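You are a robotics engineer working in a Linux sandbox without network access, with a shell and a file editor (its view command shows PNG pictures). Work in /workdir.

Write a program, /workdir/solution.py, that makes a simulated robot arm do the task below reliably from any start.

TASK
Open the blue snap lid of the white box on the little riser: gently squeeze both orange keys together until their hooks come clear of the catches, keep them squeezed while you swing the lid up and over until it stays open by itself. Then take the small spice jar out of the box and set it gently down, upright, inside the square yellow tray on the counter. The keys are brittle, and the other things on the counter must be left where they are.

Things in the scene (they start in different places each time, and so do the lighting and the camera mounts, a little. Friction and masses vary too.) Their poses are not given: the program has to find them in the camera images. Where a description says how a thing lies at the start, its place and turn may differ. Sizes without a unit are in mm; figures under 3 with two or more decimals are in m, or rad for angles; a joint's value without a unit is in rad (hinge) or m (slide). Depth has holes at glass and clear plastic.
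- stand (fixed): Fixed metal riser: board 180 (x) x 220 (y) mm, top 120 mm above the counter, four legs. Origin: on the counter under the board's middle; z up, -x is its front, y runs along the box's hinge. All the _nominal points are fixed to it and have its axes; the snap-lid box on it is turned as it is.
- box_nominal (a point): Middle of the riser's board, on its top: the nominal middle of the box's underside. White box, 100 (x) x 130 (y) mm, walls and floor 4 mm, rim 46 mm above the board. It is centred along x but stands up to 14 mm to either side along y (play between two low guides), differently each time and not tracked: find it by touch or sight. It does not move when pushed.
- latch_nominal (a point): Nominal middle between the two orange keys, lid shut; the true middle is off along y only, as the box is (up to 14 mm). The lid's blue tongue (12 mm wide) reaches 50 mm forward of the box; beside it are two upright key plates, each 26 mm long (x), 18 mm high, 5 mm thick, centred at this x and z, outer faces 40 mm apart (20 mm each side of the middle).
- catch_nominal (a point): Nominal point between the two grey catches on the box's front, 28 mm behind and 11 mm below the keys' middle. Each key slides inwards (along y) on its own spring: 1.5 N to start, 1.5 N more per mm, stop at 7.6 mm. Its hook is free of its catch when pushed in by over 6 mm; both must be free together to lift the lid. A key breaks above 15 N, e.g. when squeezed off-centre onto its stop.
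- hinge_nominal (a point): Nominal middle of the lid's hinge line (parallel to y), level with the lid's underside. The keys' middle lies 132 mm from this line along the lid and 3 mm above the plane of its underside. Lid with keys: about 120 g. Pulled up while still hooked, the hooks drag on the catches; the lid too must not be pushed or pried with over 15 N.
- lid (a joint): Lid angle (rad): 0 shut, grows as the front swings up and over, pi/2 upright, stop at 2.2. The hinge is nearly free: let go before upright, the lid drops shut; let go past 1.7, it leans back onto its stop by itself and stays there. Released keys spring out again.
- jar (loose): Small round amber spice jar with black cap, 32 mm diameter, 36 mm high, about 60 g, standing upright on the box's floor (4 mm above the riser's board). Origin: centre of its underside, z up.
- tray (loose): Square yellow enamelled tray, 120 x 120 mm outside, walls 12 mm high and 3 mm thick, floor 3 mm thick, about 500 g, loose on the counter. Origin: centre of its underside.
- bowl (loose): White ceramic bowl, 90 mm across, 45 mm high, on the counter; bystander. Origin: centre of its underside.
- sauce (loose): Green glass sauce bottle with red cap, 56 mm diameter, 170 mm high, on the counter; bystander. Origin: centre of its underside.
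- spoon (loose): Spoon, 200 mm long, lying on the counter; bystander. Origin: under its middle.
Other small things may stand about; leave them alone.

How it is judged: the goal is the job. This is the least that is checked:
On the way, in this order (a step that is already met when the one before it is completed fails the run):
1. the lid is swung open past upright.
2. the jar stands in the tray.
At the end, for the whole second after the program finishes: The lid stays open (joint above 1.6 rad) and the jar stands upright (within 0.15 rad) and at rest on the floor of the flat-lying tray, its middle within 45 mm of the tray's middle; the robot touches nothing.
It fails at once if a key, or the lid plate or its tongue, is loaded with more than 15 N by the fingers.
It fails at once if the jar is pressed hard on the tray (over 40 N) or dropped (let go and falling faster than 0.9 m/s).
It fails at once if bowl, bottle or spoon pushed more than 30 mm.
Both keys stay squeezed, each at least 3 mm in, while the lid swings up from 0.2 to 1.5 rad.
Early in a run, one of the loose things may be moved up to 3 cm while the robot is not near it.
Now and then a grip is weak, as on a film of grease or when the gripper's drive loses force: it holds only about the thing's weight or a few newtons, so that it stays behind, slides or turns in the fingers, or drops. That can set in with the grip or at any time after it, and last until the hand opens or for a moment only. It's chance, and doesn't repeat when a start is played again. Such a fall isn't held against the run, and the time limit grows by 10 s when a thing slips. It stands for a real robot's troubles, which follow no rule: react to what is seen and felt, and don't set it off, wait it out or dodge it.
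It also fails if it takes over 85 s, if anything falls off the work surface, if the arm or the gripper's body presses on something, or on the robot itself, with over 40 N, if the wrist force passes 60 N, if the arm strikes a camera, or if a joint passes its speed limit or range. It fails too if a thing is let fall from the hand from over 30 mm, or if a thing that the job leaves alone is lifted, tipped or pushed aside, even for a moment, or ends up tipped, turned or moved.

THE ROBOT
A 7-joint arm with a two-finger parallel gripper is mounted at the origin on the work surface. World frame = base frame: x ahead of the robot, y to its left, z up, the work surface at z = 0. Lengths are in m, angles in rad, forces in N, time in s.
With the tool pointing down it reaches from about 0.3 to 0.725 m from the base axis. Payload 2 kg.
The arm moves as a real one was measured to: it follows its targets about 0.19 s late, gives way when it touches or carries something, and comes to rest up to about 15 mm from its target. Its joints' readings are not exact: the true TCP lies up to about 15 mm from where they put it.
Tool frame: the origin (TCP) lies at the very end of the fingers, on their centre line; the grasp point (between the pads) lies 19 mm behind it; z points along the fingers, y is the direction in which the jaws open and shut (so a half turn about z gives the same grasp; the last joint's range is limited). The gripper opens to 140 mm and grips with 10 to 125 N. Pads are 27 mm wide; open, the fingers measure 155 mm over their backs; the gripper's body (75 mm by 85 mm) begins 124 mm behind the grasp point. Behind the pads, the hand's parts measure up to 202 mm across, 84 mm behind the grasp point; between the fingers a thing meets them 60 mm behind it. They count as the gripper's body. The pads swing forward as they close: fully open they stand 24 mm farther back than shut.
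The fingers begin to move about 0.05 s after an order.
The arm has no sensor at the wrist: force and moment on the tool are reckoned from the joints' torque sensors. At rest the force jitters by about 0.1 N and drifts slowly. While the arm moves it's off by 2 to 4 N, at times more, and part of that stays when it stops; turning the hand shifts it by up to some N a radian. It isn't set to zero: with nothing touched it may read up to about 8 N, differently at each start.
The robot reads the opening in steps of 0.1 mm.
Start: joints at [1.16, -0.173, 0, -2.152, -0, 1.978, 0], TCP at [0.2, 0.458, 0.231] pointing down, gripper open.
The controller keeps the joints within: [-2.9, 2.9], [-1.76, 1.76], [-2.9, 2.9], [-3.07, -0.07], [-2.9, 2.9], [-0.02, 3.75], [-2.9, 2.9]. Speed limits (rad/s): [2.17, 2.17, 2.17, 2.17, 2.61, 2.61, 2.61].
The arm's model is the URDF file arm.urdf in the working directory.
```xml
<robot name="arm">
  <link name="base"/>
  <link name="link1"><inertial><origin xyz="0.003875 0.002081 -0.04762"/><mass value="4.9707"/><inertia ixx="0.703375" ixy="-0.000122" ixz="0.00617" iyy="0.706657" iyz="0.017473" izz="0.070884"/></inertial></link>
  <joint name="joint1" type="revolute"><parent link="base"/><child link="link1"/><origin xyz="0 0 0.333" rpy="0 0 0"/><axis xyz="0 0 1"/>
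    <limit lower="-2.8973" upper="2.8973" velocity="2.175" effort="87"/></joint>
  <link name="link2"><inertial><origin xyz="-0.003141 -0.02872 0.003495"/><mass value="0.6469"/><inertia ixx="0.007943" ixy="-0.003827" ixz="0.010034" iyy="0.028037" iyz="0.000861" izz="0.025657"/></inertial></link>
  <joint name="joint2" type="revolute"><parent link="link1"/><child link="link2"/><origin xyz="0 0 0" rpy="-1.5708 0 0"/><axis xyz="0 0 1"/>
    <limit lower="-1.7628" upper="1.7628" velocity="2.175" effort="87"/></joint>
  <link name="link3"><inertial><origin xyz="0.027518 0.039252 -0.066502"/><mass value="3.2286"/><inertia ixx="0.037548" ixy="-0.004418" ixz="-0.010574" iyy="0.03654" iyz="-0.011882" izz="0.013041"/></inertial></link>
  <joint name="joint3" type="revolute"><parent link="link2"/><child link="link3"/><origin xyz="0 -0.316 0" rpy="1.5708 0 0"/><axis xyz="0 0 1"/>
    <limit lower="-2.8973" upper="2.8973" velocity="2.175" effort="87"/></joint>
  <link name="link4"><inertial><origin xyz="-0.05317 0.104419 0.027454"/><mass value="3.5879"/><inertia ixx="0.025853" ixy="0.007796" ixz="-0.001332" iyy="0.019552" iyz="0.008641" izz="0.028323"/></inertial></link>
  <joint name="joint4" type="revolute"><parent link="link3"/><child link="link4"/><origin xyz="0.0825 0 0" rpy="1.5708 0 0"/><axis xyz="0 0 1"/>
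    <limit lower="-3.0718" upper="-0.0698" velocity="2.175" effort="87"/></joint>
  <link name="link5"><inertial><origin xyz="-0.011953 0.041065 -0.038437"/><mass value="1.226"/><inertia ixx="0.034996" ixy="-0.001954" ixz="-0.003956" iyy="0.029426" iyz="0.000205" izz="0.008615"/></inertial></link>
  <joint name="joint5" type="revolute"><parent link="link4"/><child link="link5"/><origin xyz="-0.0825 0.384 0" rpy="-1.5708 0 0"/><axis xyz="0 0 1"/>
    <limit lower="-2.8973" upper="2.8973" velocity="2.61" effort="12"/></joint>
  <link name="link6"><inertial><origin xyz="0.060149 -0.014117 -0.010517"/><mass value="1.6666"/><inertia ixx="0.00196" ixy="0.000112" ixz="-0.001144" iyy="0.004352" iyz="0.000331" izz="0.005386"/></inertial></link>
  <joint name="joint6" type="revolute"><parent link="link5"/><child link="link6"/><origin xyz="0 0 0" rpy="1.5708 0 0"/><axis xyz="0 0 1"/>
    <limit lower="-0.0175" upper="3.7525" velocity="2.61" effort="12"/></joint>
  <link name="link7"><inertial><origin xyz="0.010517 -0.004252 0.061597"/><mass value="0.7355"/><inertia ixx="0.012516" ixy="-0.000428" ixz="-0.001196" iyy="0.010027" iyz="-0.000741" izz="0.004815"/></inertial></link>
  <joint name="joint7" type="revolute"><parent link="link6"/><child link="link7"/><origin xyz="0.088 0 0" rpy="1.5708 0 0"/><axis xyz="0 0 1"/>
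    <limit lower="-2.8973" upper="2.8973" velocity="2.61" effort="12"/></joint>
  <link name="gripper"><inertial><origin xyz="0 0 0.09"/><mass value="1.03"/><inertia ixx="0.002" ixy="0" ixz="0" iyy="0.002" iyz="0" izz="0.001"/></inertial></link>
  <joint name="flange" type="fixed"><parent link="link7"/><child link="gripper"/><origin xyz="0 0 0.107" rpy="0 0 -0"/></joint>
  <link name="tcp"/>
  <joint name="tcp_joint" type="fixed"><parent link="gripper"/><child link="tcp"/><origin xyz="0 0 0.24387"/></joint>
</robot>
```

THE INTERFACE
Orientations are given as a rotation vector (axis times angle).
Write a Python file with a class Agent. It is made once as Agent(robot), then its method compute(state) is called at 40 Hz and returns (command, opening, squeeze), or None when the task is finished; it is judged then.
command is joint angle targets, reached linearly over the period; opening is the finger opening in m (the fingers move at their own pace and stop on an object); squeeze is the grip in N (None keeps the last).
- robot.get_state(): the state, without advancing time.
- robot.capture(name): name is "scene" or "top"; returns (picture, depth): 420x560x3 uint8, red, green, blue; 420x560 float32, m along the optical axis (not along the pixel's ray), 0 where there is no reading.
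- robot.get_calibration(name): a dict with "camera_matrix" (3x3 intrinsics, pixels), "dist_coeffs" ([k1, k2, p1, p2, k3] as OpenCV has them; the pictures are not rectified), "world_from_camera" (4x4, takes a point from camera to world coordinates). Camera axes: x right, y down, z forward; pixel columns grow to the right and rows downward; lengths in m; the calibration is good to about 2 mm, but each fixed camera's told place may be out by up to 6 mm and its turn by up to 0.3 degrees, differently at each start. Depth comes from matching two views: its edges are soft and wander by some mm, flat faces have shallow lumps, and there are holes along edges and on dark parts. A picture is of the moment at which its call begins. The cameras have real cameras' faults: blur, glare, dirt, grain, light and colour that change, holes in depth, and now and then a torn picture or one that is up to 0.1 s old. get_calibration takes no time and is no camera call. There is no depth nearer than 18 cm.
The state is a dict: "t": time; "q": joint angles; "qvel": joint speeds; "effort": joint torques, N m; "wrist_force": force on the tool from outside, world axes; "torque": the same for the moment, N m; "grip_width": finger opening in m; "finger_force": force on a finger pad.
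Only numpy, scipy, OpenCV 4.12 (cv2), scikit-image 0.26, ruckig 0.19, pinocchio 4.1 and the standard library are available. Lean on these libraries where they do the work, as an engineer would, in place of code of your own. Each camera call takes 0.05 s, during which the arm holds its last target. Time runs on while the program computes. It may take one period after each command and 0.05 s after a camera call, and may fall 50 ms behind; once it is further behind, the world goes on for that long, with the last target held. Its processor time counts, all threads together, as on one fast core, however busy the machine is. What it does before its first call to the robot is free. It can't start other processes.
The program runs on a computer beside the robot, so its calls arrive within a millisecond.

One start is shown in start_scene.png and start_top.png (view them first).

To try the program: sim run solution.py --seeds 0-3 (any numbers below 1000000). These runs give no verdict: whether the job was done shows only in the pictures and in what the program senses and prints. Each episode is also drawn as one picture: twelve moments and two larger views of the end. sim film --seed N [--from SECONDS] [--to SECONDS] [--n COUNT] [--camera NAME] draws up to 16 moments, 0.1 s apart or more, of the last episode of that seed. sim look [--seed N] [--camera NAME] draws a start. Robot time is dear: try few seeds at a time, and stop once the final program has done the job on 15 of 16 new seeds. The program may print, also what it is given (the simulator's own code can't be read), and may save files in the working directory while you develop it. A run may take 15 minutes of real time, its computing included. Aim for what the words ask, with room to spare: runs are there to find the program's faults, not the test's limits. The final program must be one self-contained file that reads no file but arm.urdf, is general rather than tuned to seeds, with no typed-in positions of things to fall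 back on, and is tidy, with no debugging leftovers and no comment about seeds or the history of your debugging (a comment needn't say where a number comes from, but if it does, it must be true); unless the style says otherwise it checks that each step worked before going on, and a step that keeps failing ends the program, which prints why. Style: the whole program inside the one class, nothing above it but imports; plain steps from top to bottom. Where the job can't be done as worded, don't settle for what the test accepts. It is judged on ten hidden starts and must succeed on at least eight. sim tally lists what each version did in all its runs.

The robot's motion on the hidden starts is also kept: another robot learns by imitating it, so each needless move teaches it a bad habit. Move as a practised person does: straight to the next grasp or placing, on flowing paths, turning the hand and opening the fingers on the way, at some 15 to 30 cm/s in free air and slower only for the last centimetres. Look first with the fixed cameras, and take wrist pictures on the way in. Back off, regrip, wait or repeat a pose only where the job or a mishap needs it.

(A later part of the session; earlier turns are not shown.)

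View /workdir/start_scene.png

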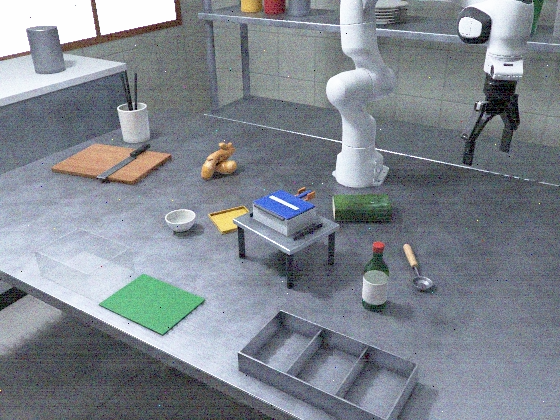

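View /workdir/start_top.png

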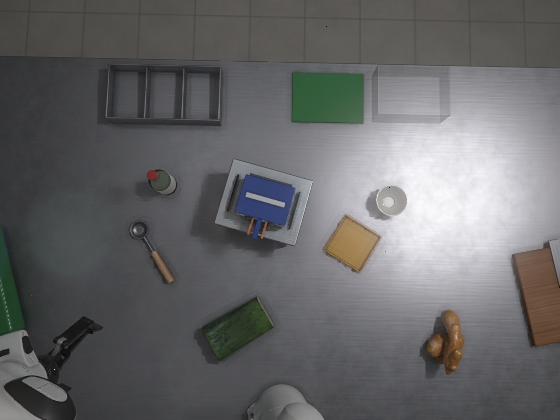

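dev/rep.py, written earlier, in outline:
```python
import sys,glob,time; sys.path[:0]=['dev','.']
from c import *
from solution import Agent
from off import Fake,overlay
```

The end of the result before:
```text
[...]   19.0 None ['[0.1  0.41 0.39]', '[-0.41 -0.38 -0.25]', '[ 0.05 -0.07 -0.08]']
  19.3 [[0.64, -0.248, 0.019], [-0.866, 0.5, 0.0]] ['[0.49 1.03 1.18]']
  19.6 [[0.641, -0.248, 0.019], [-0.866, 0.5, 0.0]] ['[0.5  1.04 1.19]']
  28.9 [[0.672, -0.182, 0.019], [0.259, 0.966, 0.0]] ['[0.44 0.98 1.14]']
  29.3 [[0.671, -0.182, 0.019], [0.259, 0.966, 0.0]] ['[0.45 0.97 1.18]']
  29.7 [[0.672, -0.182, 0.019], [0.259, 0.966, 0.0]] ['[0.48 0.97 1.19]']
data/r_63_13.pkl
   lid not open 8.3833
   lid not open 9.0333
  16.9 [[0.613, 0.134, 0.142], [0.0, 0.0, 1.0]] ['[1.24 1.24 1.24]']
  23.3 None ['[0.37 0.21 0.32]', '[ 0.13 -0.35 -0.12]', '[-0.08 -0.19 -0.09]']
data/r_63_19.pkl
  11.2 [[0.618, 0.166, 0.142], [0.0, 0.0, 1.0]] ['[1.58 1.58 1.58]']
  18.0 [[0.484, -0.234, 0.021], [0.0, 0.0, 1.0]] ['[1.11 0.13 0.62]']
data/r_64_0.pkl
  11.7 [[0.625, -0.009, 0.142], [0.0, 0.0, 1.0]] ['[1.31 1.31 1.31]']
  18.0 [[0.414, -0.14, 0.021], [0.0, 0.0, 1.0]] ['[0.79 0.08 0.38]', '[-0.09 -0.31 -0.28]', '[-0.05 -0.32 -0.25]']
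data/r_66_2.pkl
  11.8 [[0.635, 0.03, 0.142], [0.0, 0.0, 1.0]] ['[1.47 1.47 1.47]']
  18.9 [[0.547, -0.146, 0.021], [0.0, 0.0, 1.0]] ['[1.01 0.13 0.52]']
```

```bash
cd /workdir; cat > dev/plan.py <<'E'
import sys,glob,time; sys.path[:0]=['dev','.']
from rep import *
from collections import Counter
rng=np.random.default_rng(0);C=Counter();T=[];V=[]
for fn in sorted(glob.glob('data/r_*.pkl')):
    d=pickle.load(open(fn,'rb'));a,f,P=boot(d);a.hand_error=np.array([-.008,0,-.008]);st=P[8][1];H=fk(st['q'])
    for where in ('box','tray','mid','counter'):
      for pose in ('up','lie','lie','lie','inv'):
        an=rng.uniform(0,6.28);ax={'up':[0,0,1.],'inv':[0,0,-1.],'lie':[np.cos(an),np.sin(an),0]}[pose];h=.016 if pose=='lie' else .018;m=.023 if pose=='lie' else .017
        if where=='box': p=a.transform(a.box,[rng.uniform(-1,1)*(.046-m),rng.uniform(-1,1)*(.061-m),.124+h])
        elif where=='tray': p=a.transform(a.tray,np.r_[rng.uniform(-1,1,2)*(.057-m),.003+h])
        elif where=='mid': p=a.transform(a.tray,np.r_[rng.uniform(-1,1,2)*.01,.003+h])
        else:
            while True:
                p=np.r_[rng.uniform(.35,.66),rng.uniform(-.35,0),h]
                if (abs(a.to_box(p)[:2])>[.12,.15]).any() and np.linalg.norm(p[:2]-a.tray[:2,3])>.1 and np.linalg.norm(a.clutter[:,:2]-p[:2],axis=1).min()>.03: break
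        a.q_ref=st['q'].copy();a.goal=np.r_[H[:3,3],a.box_yaw,np.arccos(-H[2,2])];a.strokes=[]
        t=time.process_time()
        try:
            g,o,pl=a.plan_transfer((p,np.array(ax)));r='right' if abs(g[4]-pl[4])>.5 else 'move'
            Q=[]
            a.holding=lambda:True
            def go():
                for q in a.route(a.aim(),g): a.move(q,.15);yield from a.arrive(.6)
                a.move(g,.1);yield from a.arrive()
                yield from a.carry_jar(g,pl);yield from a.arrive()
                yield from a.stand_back(pl[:3],np.arctan2(pl[1],pl[0]))
            T.append(time.process_time()-t);ob=a.obstacles();rm=1
            for i,_ in enumerate(go()):
                a.joint_targets();Q.append(a.q_ref)
                if i%3==0: rm=min(rm,a.room(a.reference()+np.r_[a.hand_error,0,0],.04,ob))
            Q=np.array(Q);v=(abs(np.diff(Q,axis=0))*40/a.model.velocityLimit).max();sp=np.minimum(Q-a.model.lowerPositionLimit,a.model.upperPositionLimit-Q).min();V.append((v,sp,rm,len(Q)/40))
            if v>.6 or sp<.02 or rm<0: print(fn,where,pose,np.round(V[-1],3).tolist(),g,pl)
        except RuntimeError: r='none';T.append(time.process_time()-t)
        C[where,pose,r]+=1
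for k in sorted(C): print(k,C[k])
print(np.percentile(T,[50,90,100]),np.max(V,0),np.min(V,0))
E
OMP_NUM_THREADS=1 python3 dev/plan.py
```

```text
data/r_51_6.pkl box up [0.457, 0.209, -0.003, 7.775] [0.49 0.02 0.14 1.5  0.  ] [ 0.43 -0.16  0.01 -0.36  0.  ]
data/r_51_6.pkl tray lie [0.569, -0.01, 0.007, 13.025] [ 0.43 -0.15  0.02  0.78 -0.2 ] [ 0.43 -0.16  0.02  0.44  1.07]
data/r_51_6.pkl mid lie [2.157, -0.03, 0.018, 19.5] [ 0.43 -0.16  0.02 -1.75 -0.6 ] [ 0.43 -0.16  0.02  0.04  0.82]
data/r_51_6.pkl counter lie [0.816, 0.003, 0.026, 17.575] [ 0.41 -0.32  0.01 -1.34 -0.8 ] [ 0.43 -0.16  0.02  0.04  0.77]
data/r_51_9.pkl box lie [0.71, 0.246, 0.007, 13.7] [ 0.5   0.11  0.13 -1.35 -0.4 ] [ 0.57 -0.38  0.02 -0.97  1.02]
data/r_51_9.pkl mid lie [0.755, 0.189, 0.018, 18.45] [ 0.56 -0.36  0.01  0.1  -0.2 ] [ 0.57 -0.36  0.02 -0.17  1.07]
data/r_51_9.pkl mid lie [0.908, 0.194, 0.018, 19.325] [ 0.55 -0.37  0.01 -0.45 -0.2 ] [ 0.57 -0.36  0.02 -0.17  1.07]
data/r_51_9.pkl mid lie [0.693, 0.195, 0.016, 18.075] [ 0.56 -0.37  0.01  0.42 -0.2 ] [ 0.57 -0.36  0.02 -0.17  1.07]
data/r_51_9.pkl counter lie [0.951, 0.196, 0.016, 18.525] [ 0.6  -0.2   0.01 -0.26 -0.2 ] [ 0.57 -0.36  0.02 -0.17  1.07]
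data/r_52_-2.pkl box lie [1.326, -0.047, 0.004, 13.875] [ 0.5  -0.01  0.13 -0.85 -0.4 ] [ 0.39 -0.2   0.02  0.31  1.02]
data/r_52_-2.pkl mid lie [0.547, -0.037, 0.008, 14.775] [ 0.38 -0.21  0.01  1.05 -0.4 ] [ 0.39 -0.2   0.02  0.31  1.02]
data/r_52_-2.pkl mid lie [0.774, 0.016, 0.015, 13.875] [ 0.4  -0.21  0.02  0.16  0.8 ] [ 0.39 -0.21  0.02 -0.49 -0.77]
data/r_52_-2.pkl counter lie [0.968, 0.049, -0.011, 14.65] [ 0.62 -0.18  0.01 -1.72 -0.8 ] [ 0.39 -0.21  0.02  0.31  0.77]
data/r_52_-2.pkl counter lie [0.816, -0.024, 0.017, 14.85] [ 0.39 -0.32  0.01 -0.55 -0.6 ] [ 0.39 -0.21  0.02  0.31  0.97]
data/r_52_-2.pkl counter inv [0.809, 0.202, -0.013, 14.325] [ 0.62 -0.12  0.02  1.4   0.8 ] [ 0.39 -0.21  0.01 -0.49 -0.77]
data/r_55_10.pkl tray lie [0.895, 0.224, 0.004, 15.75] [ 0.54 -0.18  0.02 -1.17 -0.6 ] [ 0.55 -0.2   0.02 -0.75  0.97]
data/r_55_10.pkl tray lie [0.609, 0.253, 0.002, 15.875] [ 0.52 -0.21  0.02 -0.55 -0.2 ] [ 0.55 -0.21  0.03  0.45  1.07]
data/r_55_10.pkl tray inv [4.375, 0.182, 0.02, 12.475] [ 0.56 -0.2   0.02 -0.35  0.6 ] [ 0.55 -0.19  0.01 -1.55 -0.97]
data/r_55_10.pkl mid lie [3.659, 0.074, 0.015, 13.1] [ 0.55 -0.19  0.02 -1.33 -0.8 ] [ 0.55 -0.2   0.02 -0.35  0.62]
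data/r_55_10.pkl mid lie [0.87, 0.221, 0.003, 15.725] [ 0.55 -0.2   0.02 -1.28 -0.6 ] [ 0.55 -0.2   0.02 -0.75  0.97]
data/r_55_10.pkl mid inv [4.785, -0.005, 0.017, 130.825] [ 0.54 -0.21  0.02 -0.36  0.6 ] [ 0.55 -0.19  0.01 -1.55 -0.97]
data/r_55_10.pkl counter lie [1.074, 0.269, 0.006, 14.3] [ 0.38 -0.21  0.01 -0.54 -0.8 ] [ 0.55 -0.2   0.02  0.05  0.77]
data/r_55_10.pkl counter lie [3.099, 0.063, 0.026, 10.55] [ 0.53 -0.33  0.01 -1.99 -0.8 ] [ 0.55 -0.2   0.02 -0.35  0.62]
data/r_58_4.pkl box lie [0.439, 0.272, -0.004, 13.675] [0.56 0.02 0.13 1.42 0.4 ] [ 0.51 -0.25  0.02 -2.06 -1.02]
data/r_58_4.pkl tray lie [0.948, 0.154, 0.009, 17.525] [ 0.5  -0.22  0.01  1.03 -0.4 ] [ 0.51 -0.25  0.02 -0.06  1.02]
data/r_58_4.pkl mid lie [1.077, 0.15, 0.016, 16.925] [ 0.51 -0.25  0.01 -0.05 -0.4 ] [ 0.51 -0.25  0.02 -0.06  1.02]
data/r_58_4.pkl mid inv [4.348, 0.055, 0.02, 186.325] [ 0.52 -0.26  0.02 -0.46  0.6 ] [ 0.51 -0.25  0.01 -2.06 -0.97]
data/r_58_4.pkl counter lie [0.65, 0.141, 0.01, 14.075] [ 0.43 -0.32  0.01 -0.15  0.8 ] [ 0.5  -0.25  0.03 -0.46 -0.47]
data/r_58_4.pkl counter inv [0.554, 0.099, -0.018, 30.225] [ 0.38 -0.23  0.01 -0.54  0.4 ] [ 0.51 -0.25  0.02 -1.66 -1.02]
data/r_58_5.pkl box lie [27.802, -1.569, 0.009, 11.2] [ 0.6   0.05  0.14 -0.21  0.6 ] [ 0.64 -0.32  0.02 -2.06 -0.97]
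data/r_58_5.pkl box inv [20.534, -0.223, 0.01, 10.85] [ 0.61  0.05  0.14 -0.38  0.6 ] [ 0.64 -0.32  0.01 -2.06 -0.97]
data/r_58_5.pkl tray lie [0.651, 0.259, 0.006, 18.4] [ 0.61 -0.35  0.02  0.6  -0.2 ] [ 0.65 -0.32  0.02 -0.06  1.07]
data/r_58_5.pkl counter lie [40.897, -0.997, -0.001, 14.475] [ 0.54 -0.2   0.01  1.08  0.6 ] [ 0.64 -0.34  0.02  1.14 -0.97]
data/r_58_5.pkl counter inv [0.779, 0.102, 0.011, 16.175] [ 0.44 -0.3   0.02 -0.2   0.8 ] [ 0.64 -0.32  0.02  1.14 -0.47]
data/r_62_9.pkl box lie [0.755, 0.186, 0.002, 15.225] [ 0.6   0.06  0.14 -0.4  -0.2 ] [ 0.53 -0.16  0.02  0.49  1.07]
data/r_62_9.pkl tray lie [0.805, 0.263, 0.011, 15.4] [ 0.55 -0.18  0.02  0.04  0.8 ] [ 0.52 -0.18  0.02  0.49 -0.47]
data/r_62_9.pkl tray lie [0.805, 0.2, 0.007, 16.175] [ 0.53 -0.19  0.01  0.47 -0.4 ] [ 0.53 -0.17  0.02  0.09  0.87]
data/r_62_9.pkl tray lie [0.812, 0.198, 0.003, 16.225] [ 0.54 -0.15  0.01  0.42 -0.4 ] [ 0.53 -0.17  0.02  0.09  0.87]
data/r_62_9.pkl tray inv [4.88, -0.056, 0.011, 361.175] [ 0.52 -0.19  0.02 -0.35  0.6 ] [ 0.52 -0.16  0.01 -1.51 -0.97]
data/r_62_9.pkl mid inv [4.64, -0.04, 0.021, 141.325] [ 0.53 -0.17  0.02 -0.3   0.6 ] [ 0.52 -0.16  0.01 -1.51 -0.97]
data/r_62_9.pkl counter lie [0.834, 0.221, 0.029, 15.45] [ 0.43 -0.35  0.01  0.51 -0.8 ] [ 0.53 -0.17  0.02  0.09  0.77]
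data/r_62_9.pkl counter lie [0.699, 0.193, 0.021, 17.525] [ 0.65 -0.14  0.01 -0.65 -0.2 ] [ 0.53 -0.16  0.02  0.49  1.07]
data/r_63_10.pkl box lie [0.393, 0.237, -0.002, 16.425] [ 0.63  0.1   0.14  1.15 -0.2 ] [ 0.5  -0.28  0.02  1.08  1.07]
data/r_63_10.pkl tray lie [0.787, 0.205, 0.018, 20.15] [ 0.49 -0.3   0.02  0.96 -0.6 ] [ 0.5  -0.28  0.02 -0.12  0.97]
data/r_63_10.pkl tray lie [0.757, 0.22, 0.013, 16.575] [ 0.49 -0.29  0.01 -0.83 -0.4 ] [ 0.5  -0.28  0.02  0.28  1.02]
data/r_63_10.pkl mid lie [0.696, 0.22, 0.023, 16.35] [ 0.49 -0.28  0.01 -0.63 -0.4 ] [ 0.5  -0.28  0.02  0.28  1.02]
data/r_63_10.pkl counter inv [2.553, 0.094, 0.024, 12.275] [ 0.48 -0.14  0.01 -0.28  0.6 ] [ 0.5  -0.28  0.01 -2.12 -0.97]
data/r_63_12.pkl box lie [0.436, 0.547, -0.001, 8.45] [0.61 0.1  0.13 0.55 0.  ] [ 0.64 -0.25  0.01 -0.38  0.  ]
data/r_63_12.pkl tray lie [0.783, 0.543, 0.017, 12.725] [ 0.64 -0.23  0.02 -1.75 -0.8 ] [ 0.64 -0.25  0.02 -0.78  0.77]
data/r_63_12.pkl mid lie [0.695, 0.278, 0.016, 16.275] [ 0.64 -0.25  0.01 -1.58 -0.4 ] [ 0.64 -0.25  0.02 -0.78  1.02]
data/r_63_12.pkl counter lie [2.346, -0.265, 0.004, 10.35] [ 0.51 -0.19  0.01 -1.69 -0.8 ] [ 0.64 -0.25  0.02 -0.38  0.77]
data/r_63_12.pkl counter lie [0.673, 0.3, 0.017, 19.225] [ 0.43 -0.07  0.01  1.4  -0.4 ] [ 0.64 -0.25  0.02  0.02  1.02]
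data/r_63_13.pkl box lie [0.614, 0.192, 0.003, 13.0] [ 0.63  0.15  0.13 -1.12 -0.4 ] [ 0.64 -0.25  0.02 -0.78  1.02]
data/r_63_13.pkl box inv [0.68, 0.51, -0.007, 14.325] [0.64 0.17 0.14 1.31 0.8 ] [ 0.64 -0.25  0.01 -1.98 -0.77]
data/r_63_13.pkl tray lie [0.706, 0.299, 0.022, 18.9] [ 0.63 -0.26  0.01  0.82 -0.4 ] [ 0.64 -0.25  0.02  0.02  1.02]
data/r_63_13.pkl tray lie [0.9, 0.2, 0.006, 18.4] [ 0.61 -0.23  0.02 -0.24 -0.2 ] [ 0.64 -0.25  0.02  0.02  1.07]
data/r_63_13.pkl mid lie [0.69, 0.179, 0.018, 16.4] [ 0.64 -0.25  0.01 -1.29 -0.2 ] [ 0.64 -0.26  0.02 -0.78  1.07]
data/r_63_13.pkl mid lie [0.716, 0.39, 0.016, 16.05] [ 0.64 -0.25  0.02 -1.73 -0.6 ] [ 0.64 -0.25  0.02 -0.78  0.97]
data/r_63_13.pkl mid lie [0.701, 0.202, 0.016, 18.475] [ 0.63 -0.24  0.01  0.55 -0.2 ] [ 0.64 -0.25  0.02  0.02  1.07]
data/r_63_13.pkl counter lie [0.968, 0.37, 0.008, 16.275] [ 0.53 -0.05  0.01 -0.45 -0.6 ] [ 0.64 -0.25  0.02 -0.78  0.97]
data/r_63_19.pkl box lie [0.704, 0.16, 0.006, 13.7] [ 0.6   0.18  0.13  0.77 -0.2 ] [ 0.46 -0.24  0.02 -1.26  1.07]
data/r_63_19.pkl box lie [0.545, 0.234, -0.0, 10.15] [0.65 0.17 0.13 1.64 0.2 ] [ 0.46 -0.22  0.02 -1.66 -1.07]
data/r_63_19.pkl tray lie [1.031, 0.18, 0.005, 14.625] [ 0.45 -0.2   0.02 -0.14 -0.8 ] [ 0.46 -0.23  0.02 -0.86  0.77]
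data/r_63_19.pkl tray lie [0.6, 0.232, 0.008, 13.05] [ 0.44 -0.23  0.01 -0.53  0.4 ] [ 0.46 -0.23  0.02  0.34 -0.87]
data/r_63_19.pkl mid lie [0.795, 0.182, 0.016, 13.925] [ 0.47 -0.23  0.02 -1.53 -0.8 ] [ 0.46 -0.23  0.02 -0.86  0.77]
data/r_63_19.pkl mid lie [0.796, 0.182, 0.015, 13.975] [ 0.46 -0.23  0.02 -1.59 -0.8 ] [ 0.46 -0.23  0.02 -0.86  0.77]
data/r_63_19.pkl mid inv [1.92, 0.155, 0.017, 11.175] [ 0.48 -0.23  0.02 -0.46  0.6 ] [ 0.46 -0.23  0.01  0.34 -0.97]
data/r_64_0.pkl box lie [0.466, 0.196, -0.0, 6.625] [0.63 0.03 0.14 1.14 0.15] [ 0.39 -0.14  0.02 -0.33  0.15]
data/r_64_0.pkl tray lie [0.672, -0.017, 0.011, 12.65] [ 0.41 -0.15  0.02 -0.89 -0.6 ] [ 0.4  -0.14  0.02 -1.13  0.97]
data/r_64_0.pkl counter inv [1.411, 0.121, 0.021, 9.75] [ 0.51 -0.06  0.01 -0.11  0.6 ] [ 0.39 -0.13  0.01 -0.73 -0.97]
data/r_66_2.pkl box lie [0.477, 0.257, -0.0, 11.4] [0.66 0.04 0.14 0.83 0.2 ] [ 0.53 -0.15  0.02 -1.89 -1.07]
data/r_66_2.pkl box lie [0.508, 0.172, -0.005, 14.825] [ 0.65  0.03  0.14  1.58 -0.2 ] [ 0.53 -0.16  0.02  0.51  1.07]
data/r_66_2.pkl tray inv [5.366, -0.055, 0.021, 131.6] [ 0.54 -0.16  0.02 -0.29  0.6 ] [ 0.52 -0.15  0.02 -1.09 -0.82]
data/r_66_2.pkl mid lie [0.924, 0.16, 0.019, 15.8] [ 0.52 -0.15  0.02 -0.99 -0.6 ] [ 0.53 -0.16  0.02 -0.69  0.97]
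data/r_66_2.pkl mid lie [0.923, 0.16, 0.017, 15.8] [ 0.53 -0.16  0.02 -1.   -0.6 ] [ 0.53 -0.16  0.02 -0.69  0.97]
data/r_66_2.pkl mid inv [3.645, 0.187, 0.02, 12.925] [ 0.53 -0.16  0.02 -0.3   0.6 ] [ 0.52 -0.15  0.02 -1.09 -0.82]
data/r_66_2.pkl counter lie [0.734, 0.184, 0.005, 16.025] [ 0.45 -0.08  0.01 -0.5  -0.2 ] [ 0.53 -0.15  0.02  0.51  1.07]
data/r_66_2.pkl counter lie [0.849, 0.157, 0.023, 16.075] [ 0.52 -0.29  0.01 -1.49 -0.6 ] [ 0.53 -0.16  0.02 -0.69  0.97]
('box', 'inv', 'none') 1
('box', 'inv', 'right') 12
('box', 'lie', 'move') 10
('box', 'lie', 'none') 3
('box', 'lie', 'right') 26
('box', 'up', 'move') 13
('counter', 'inv', 'right') 13
('counter', 'lie', 'move') 3
('counter', 'lie', 'none') 1
('counter', 'lie', 'right') 35
('counter', 'up', 'move') 12
('counter', 'up', 'none') 1
('mid', 'inv', 'right') 13
('mid', 'lie', 'move') 3
('mid', 'lie', 'right') 36
('mid', 'up', 'move') 13
('tray', 'inv', 'right') 13
('tray', 'lie', 'move') 3
('tray', 'lie', 'right') 36
('tray', 'up', 'move') 13
[0.03 0.09 2.37] [ 40.9    0.55   0.03 361.18] [ 0.39 -1.57 -0.02  5.4 ]
```

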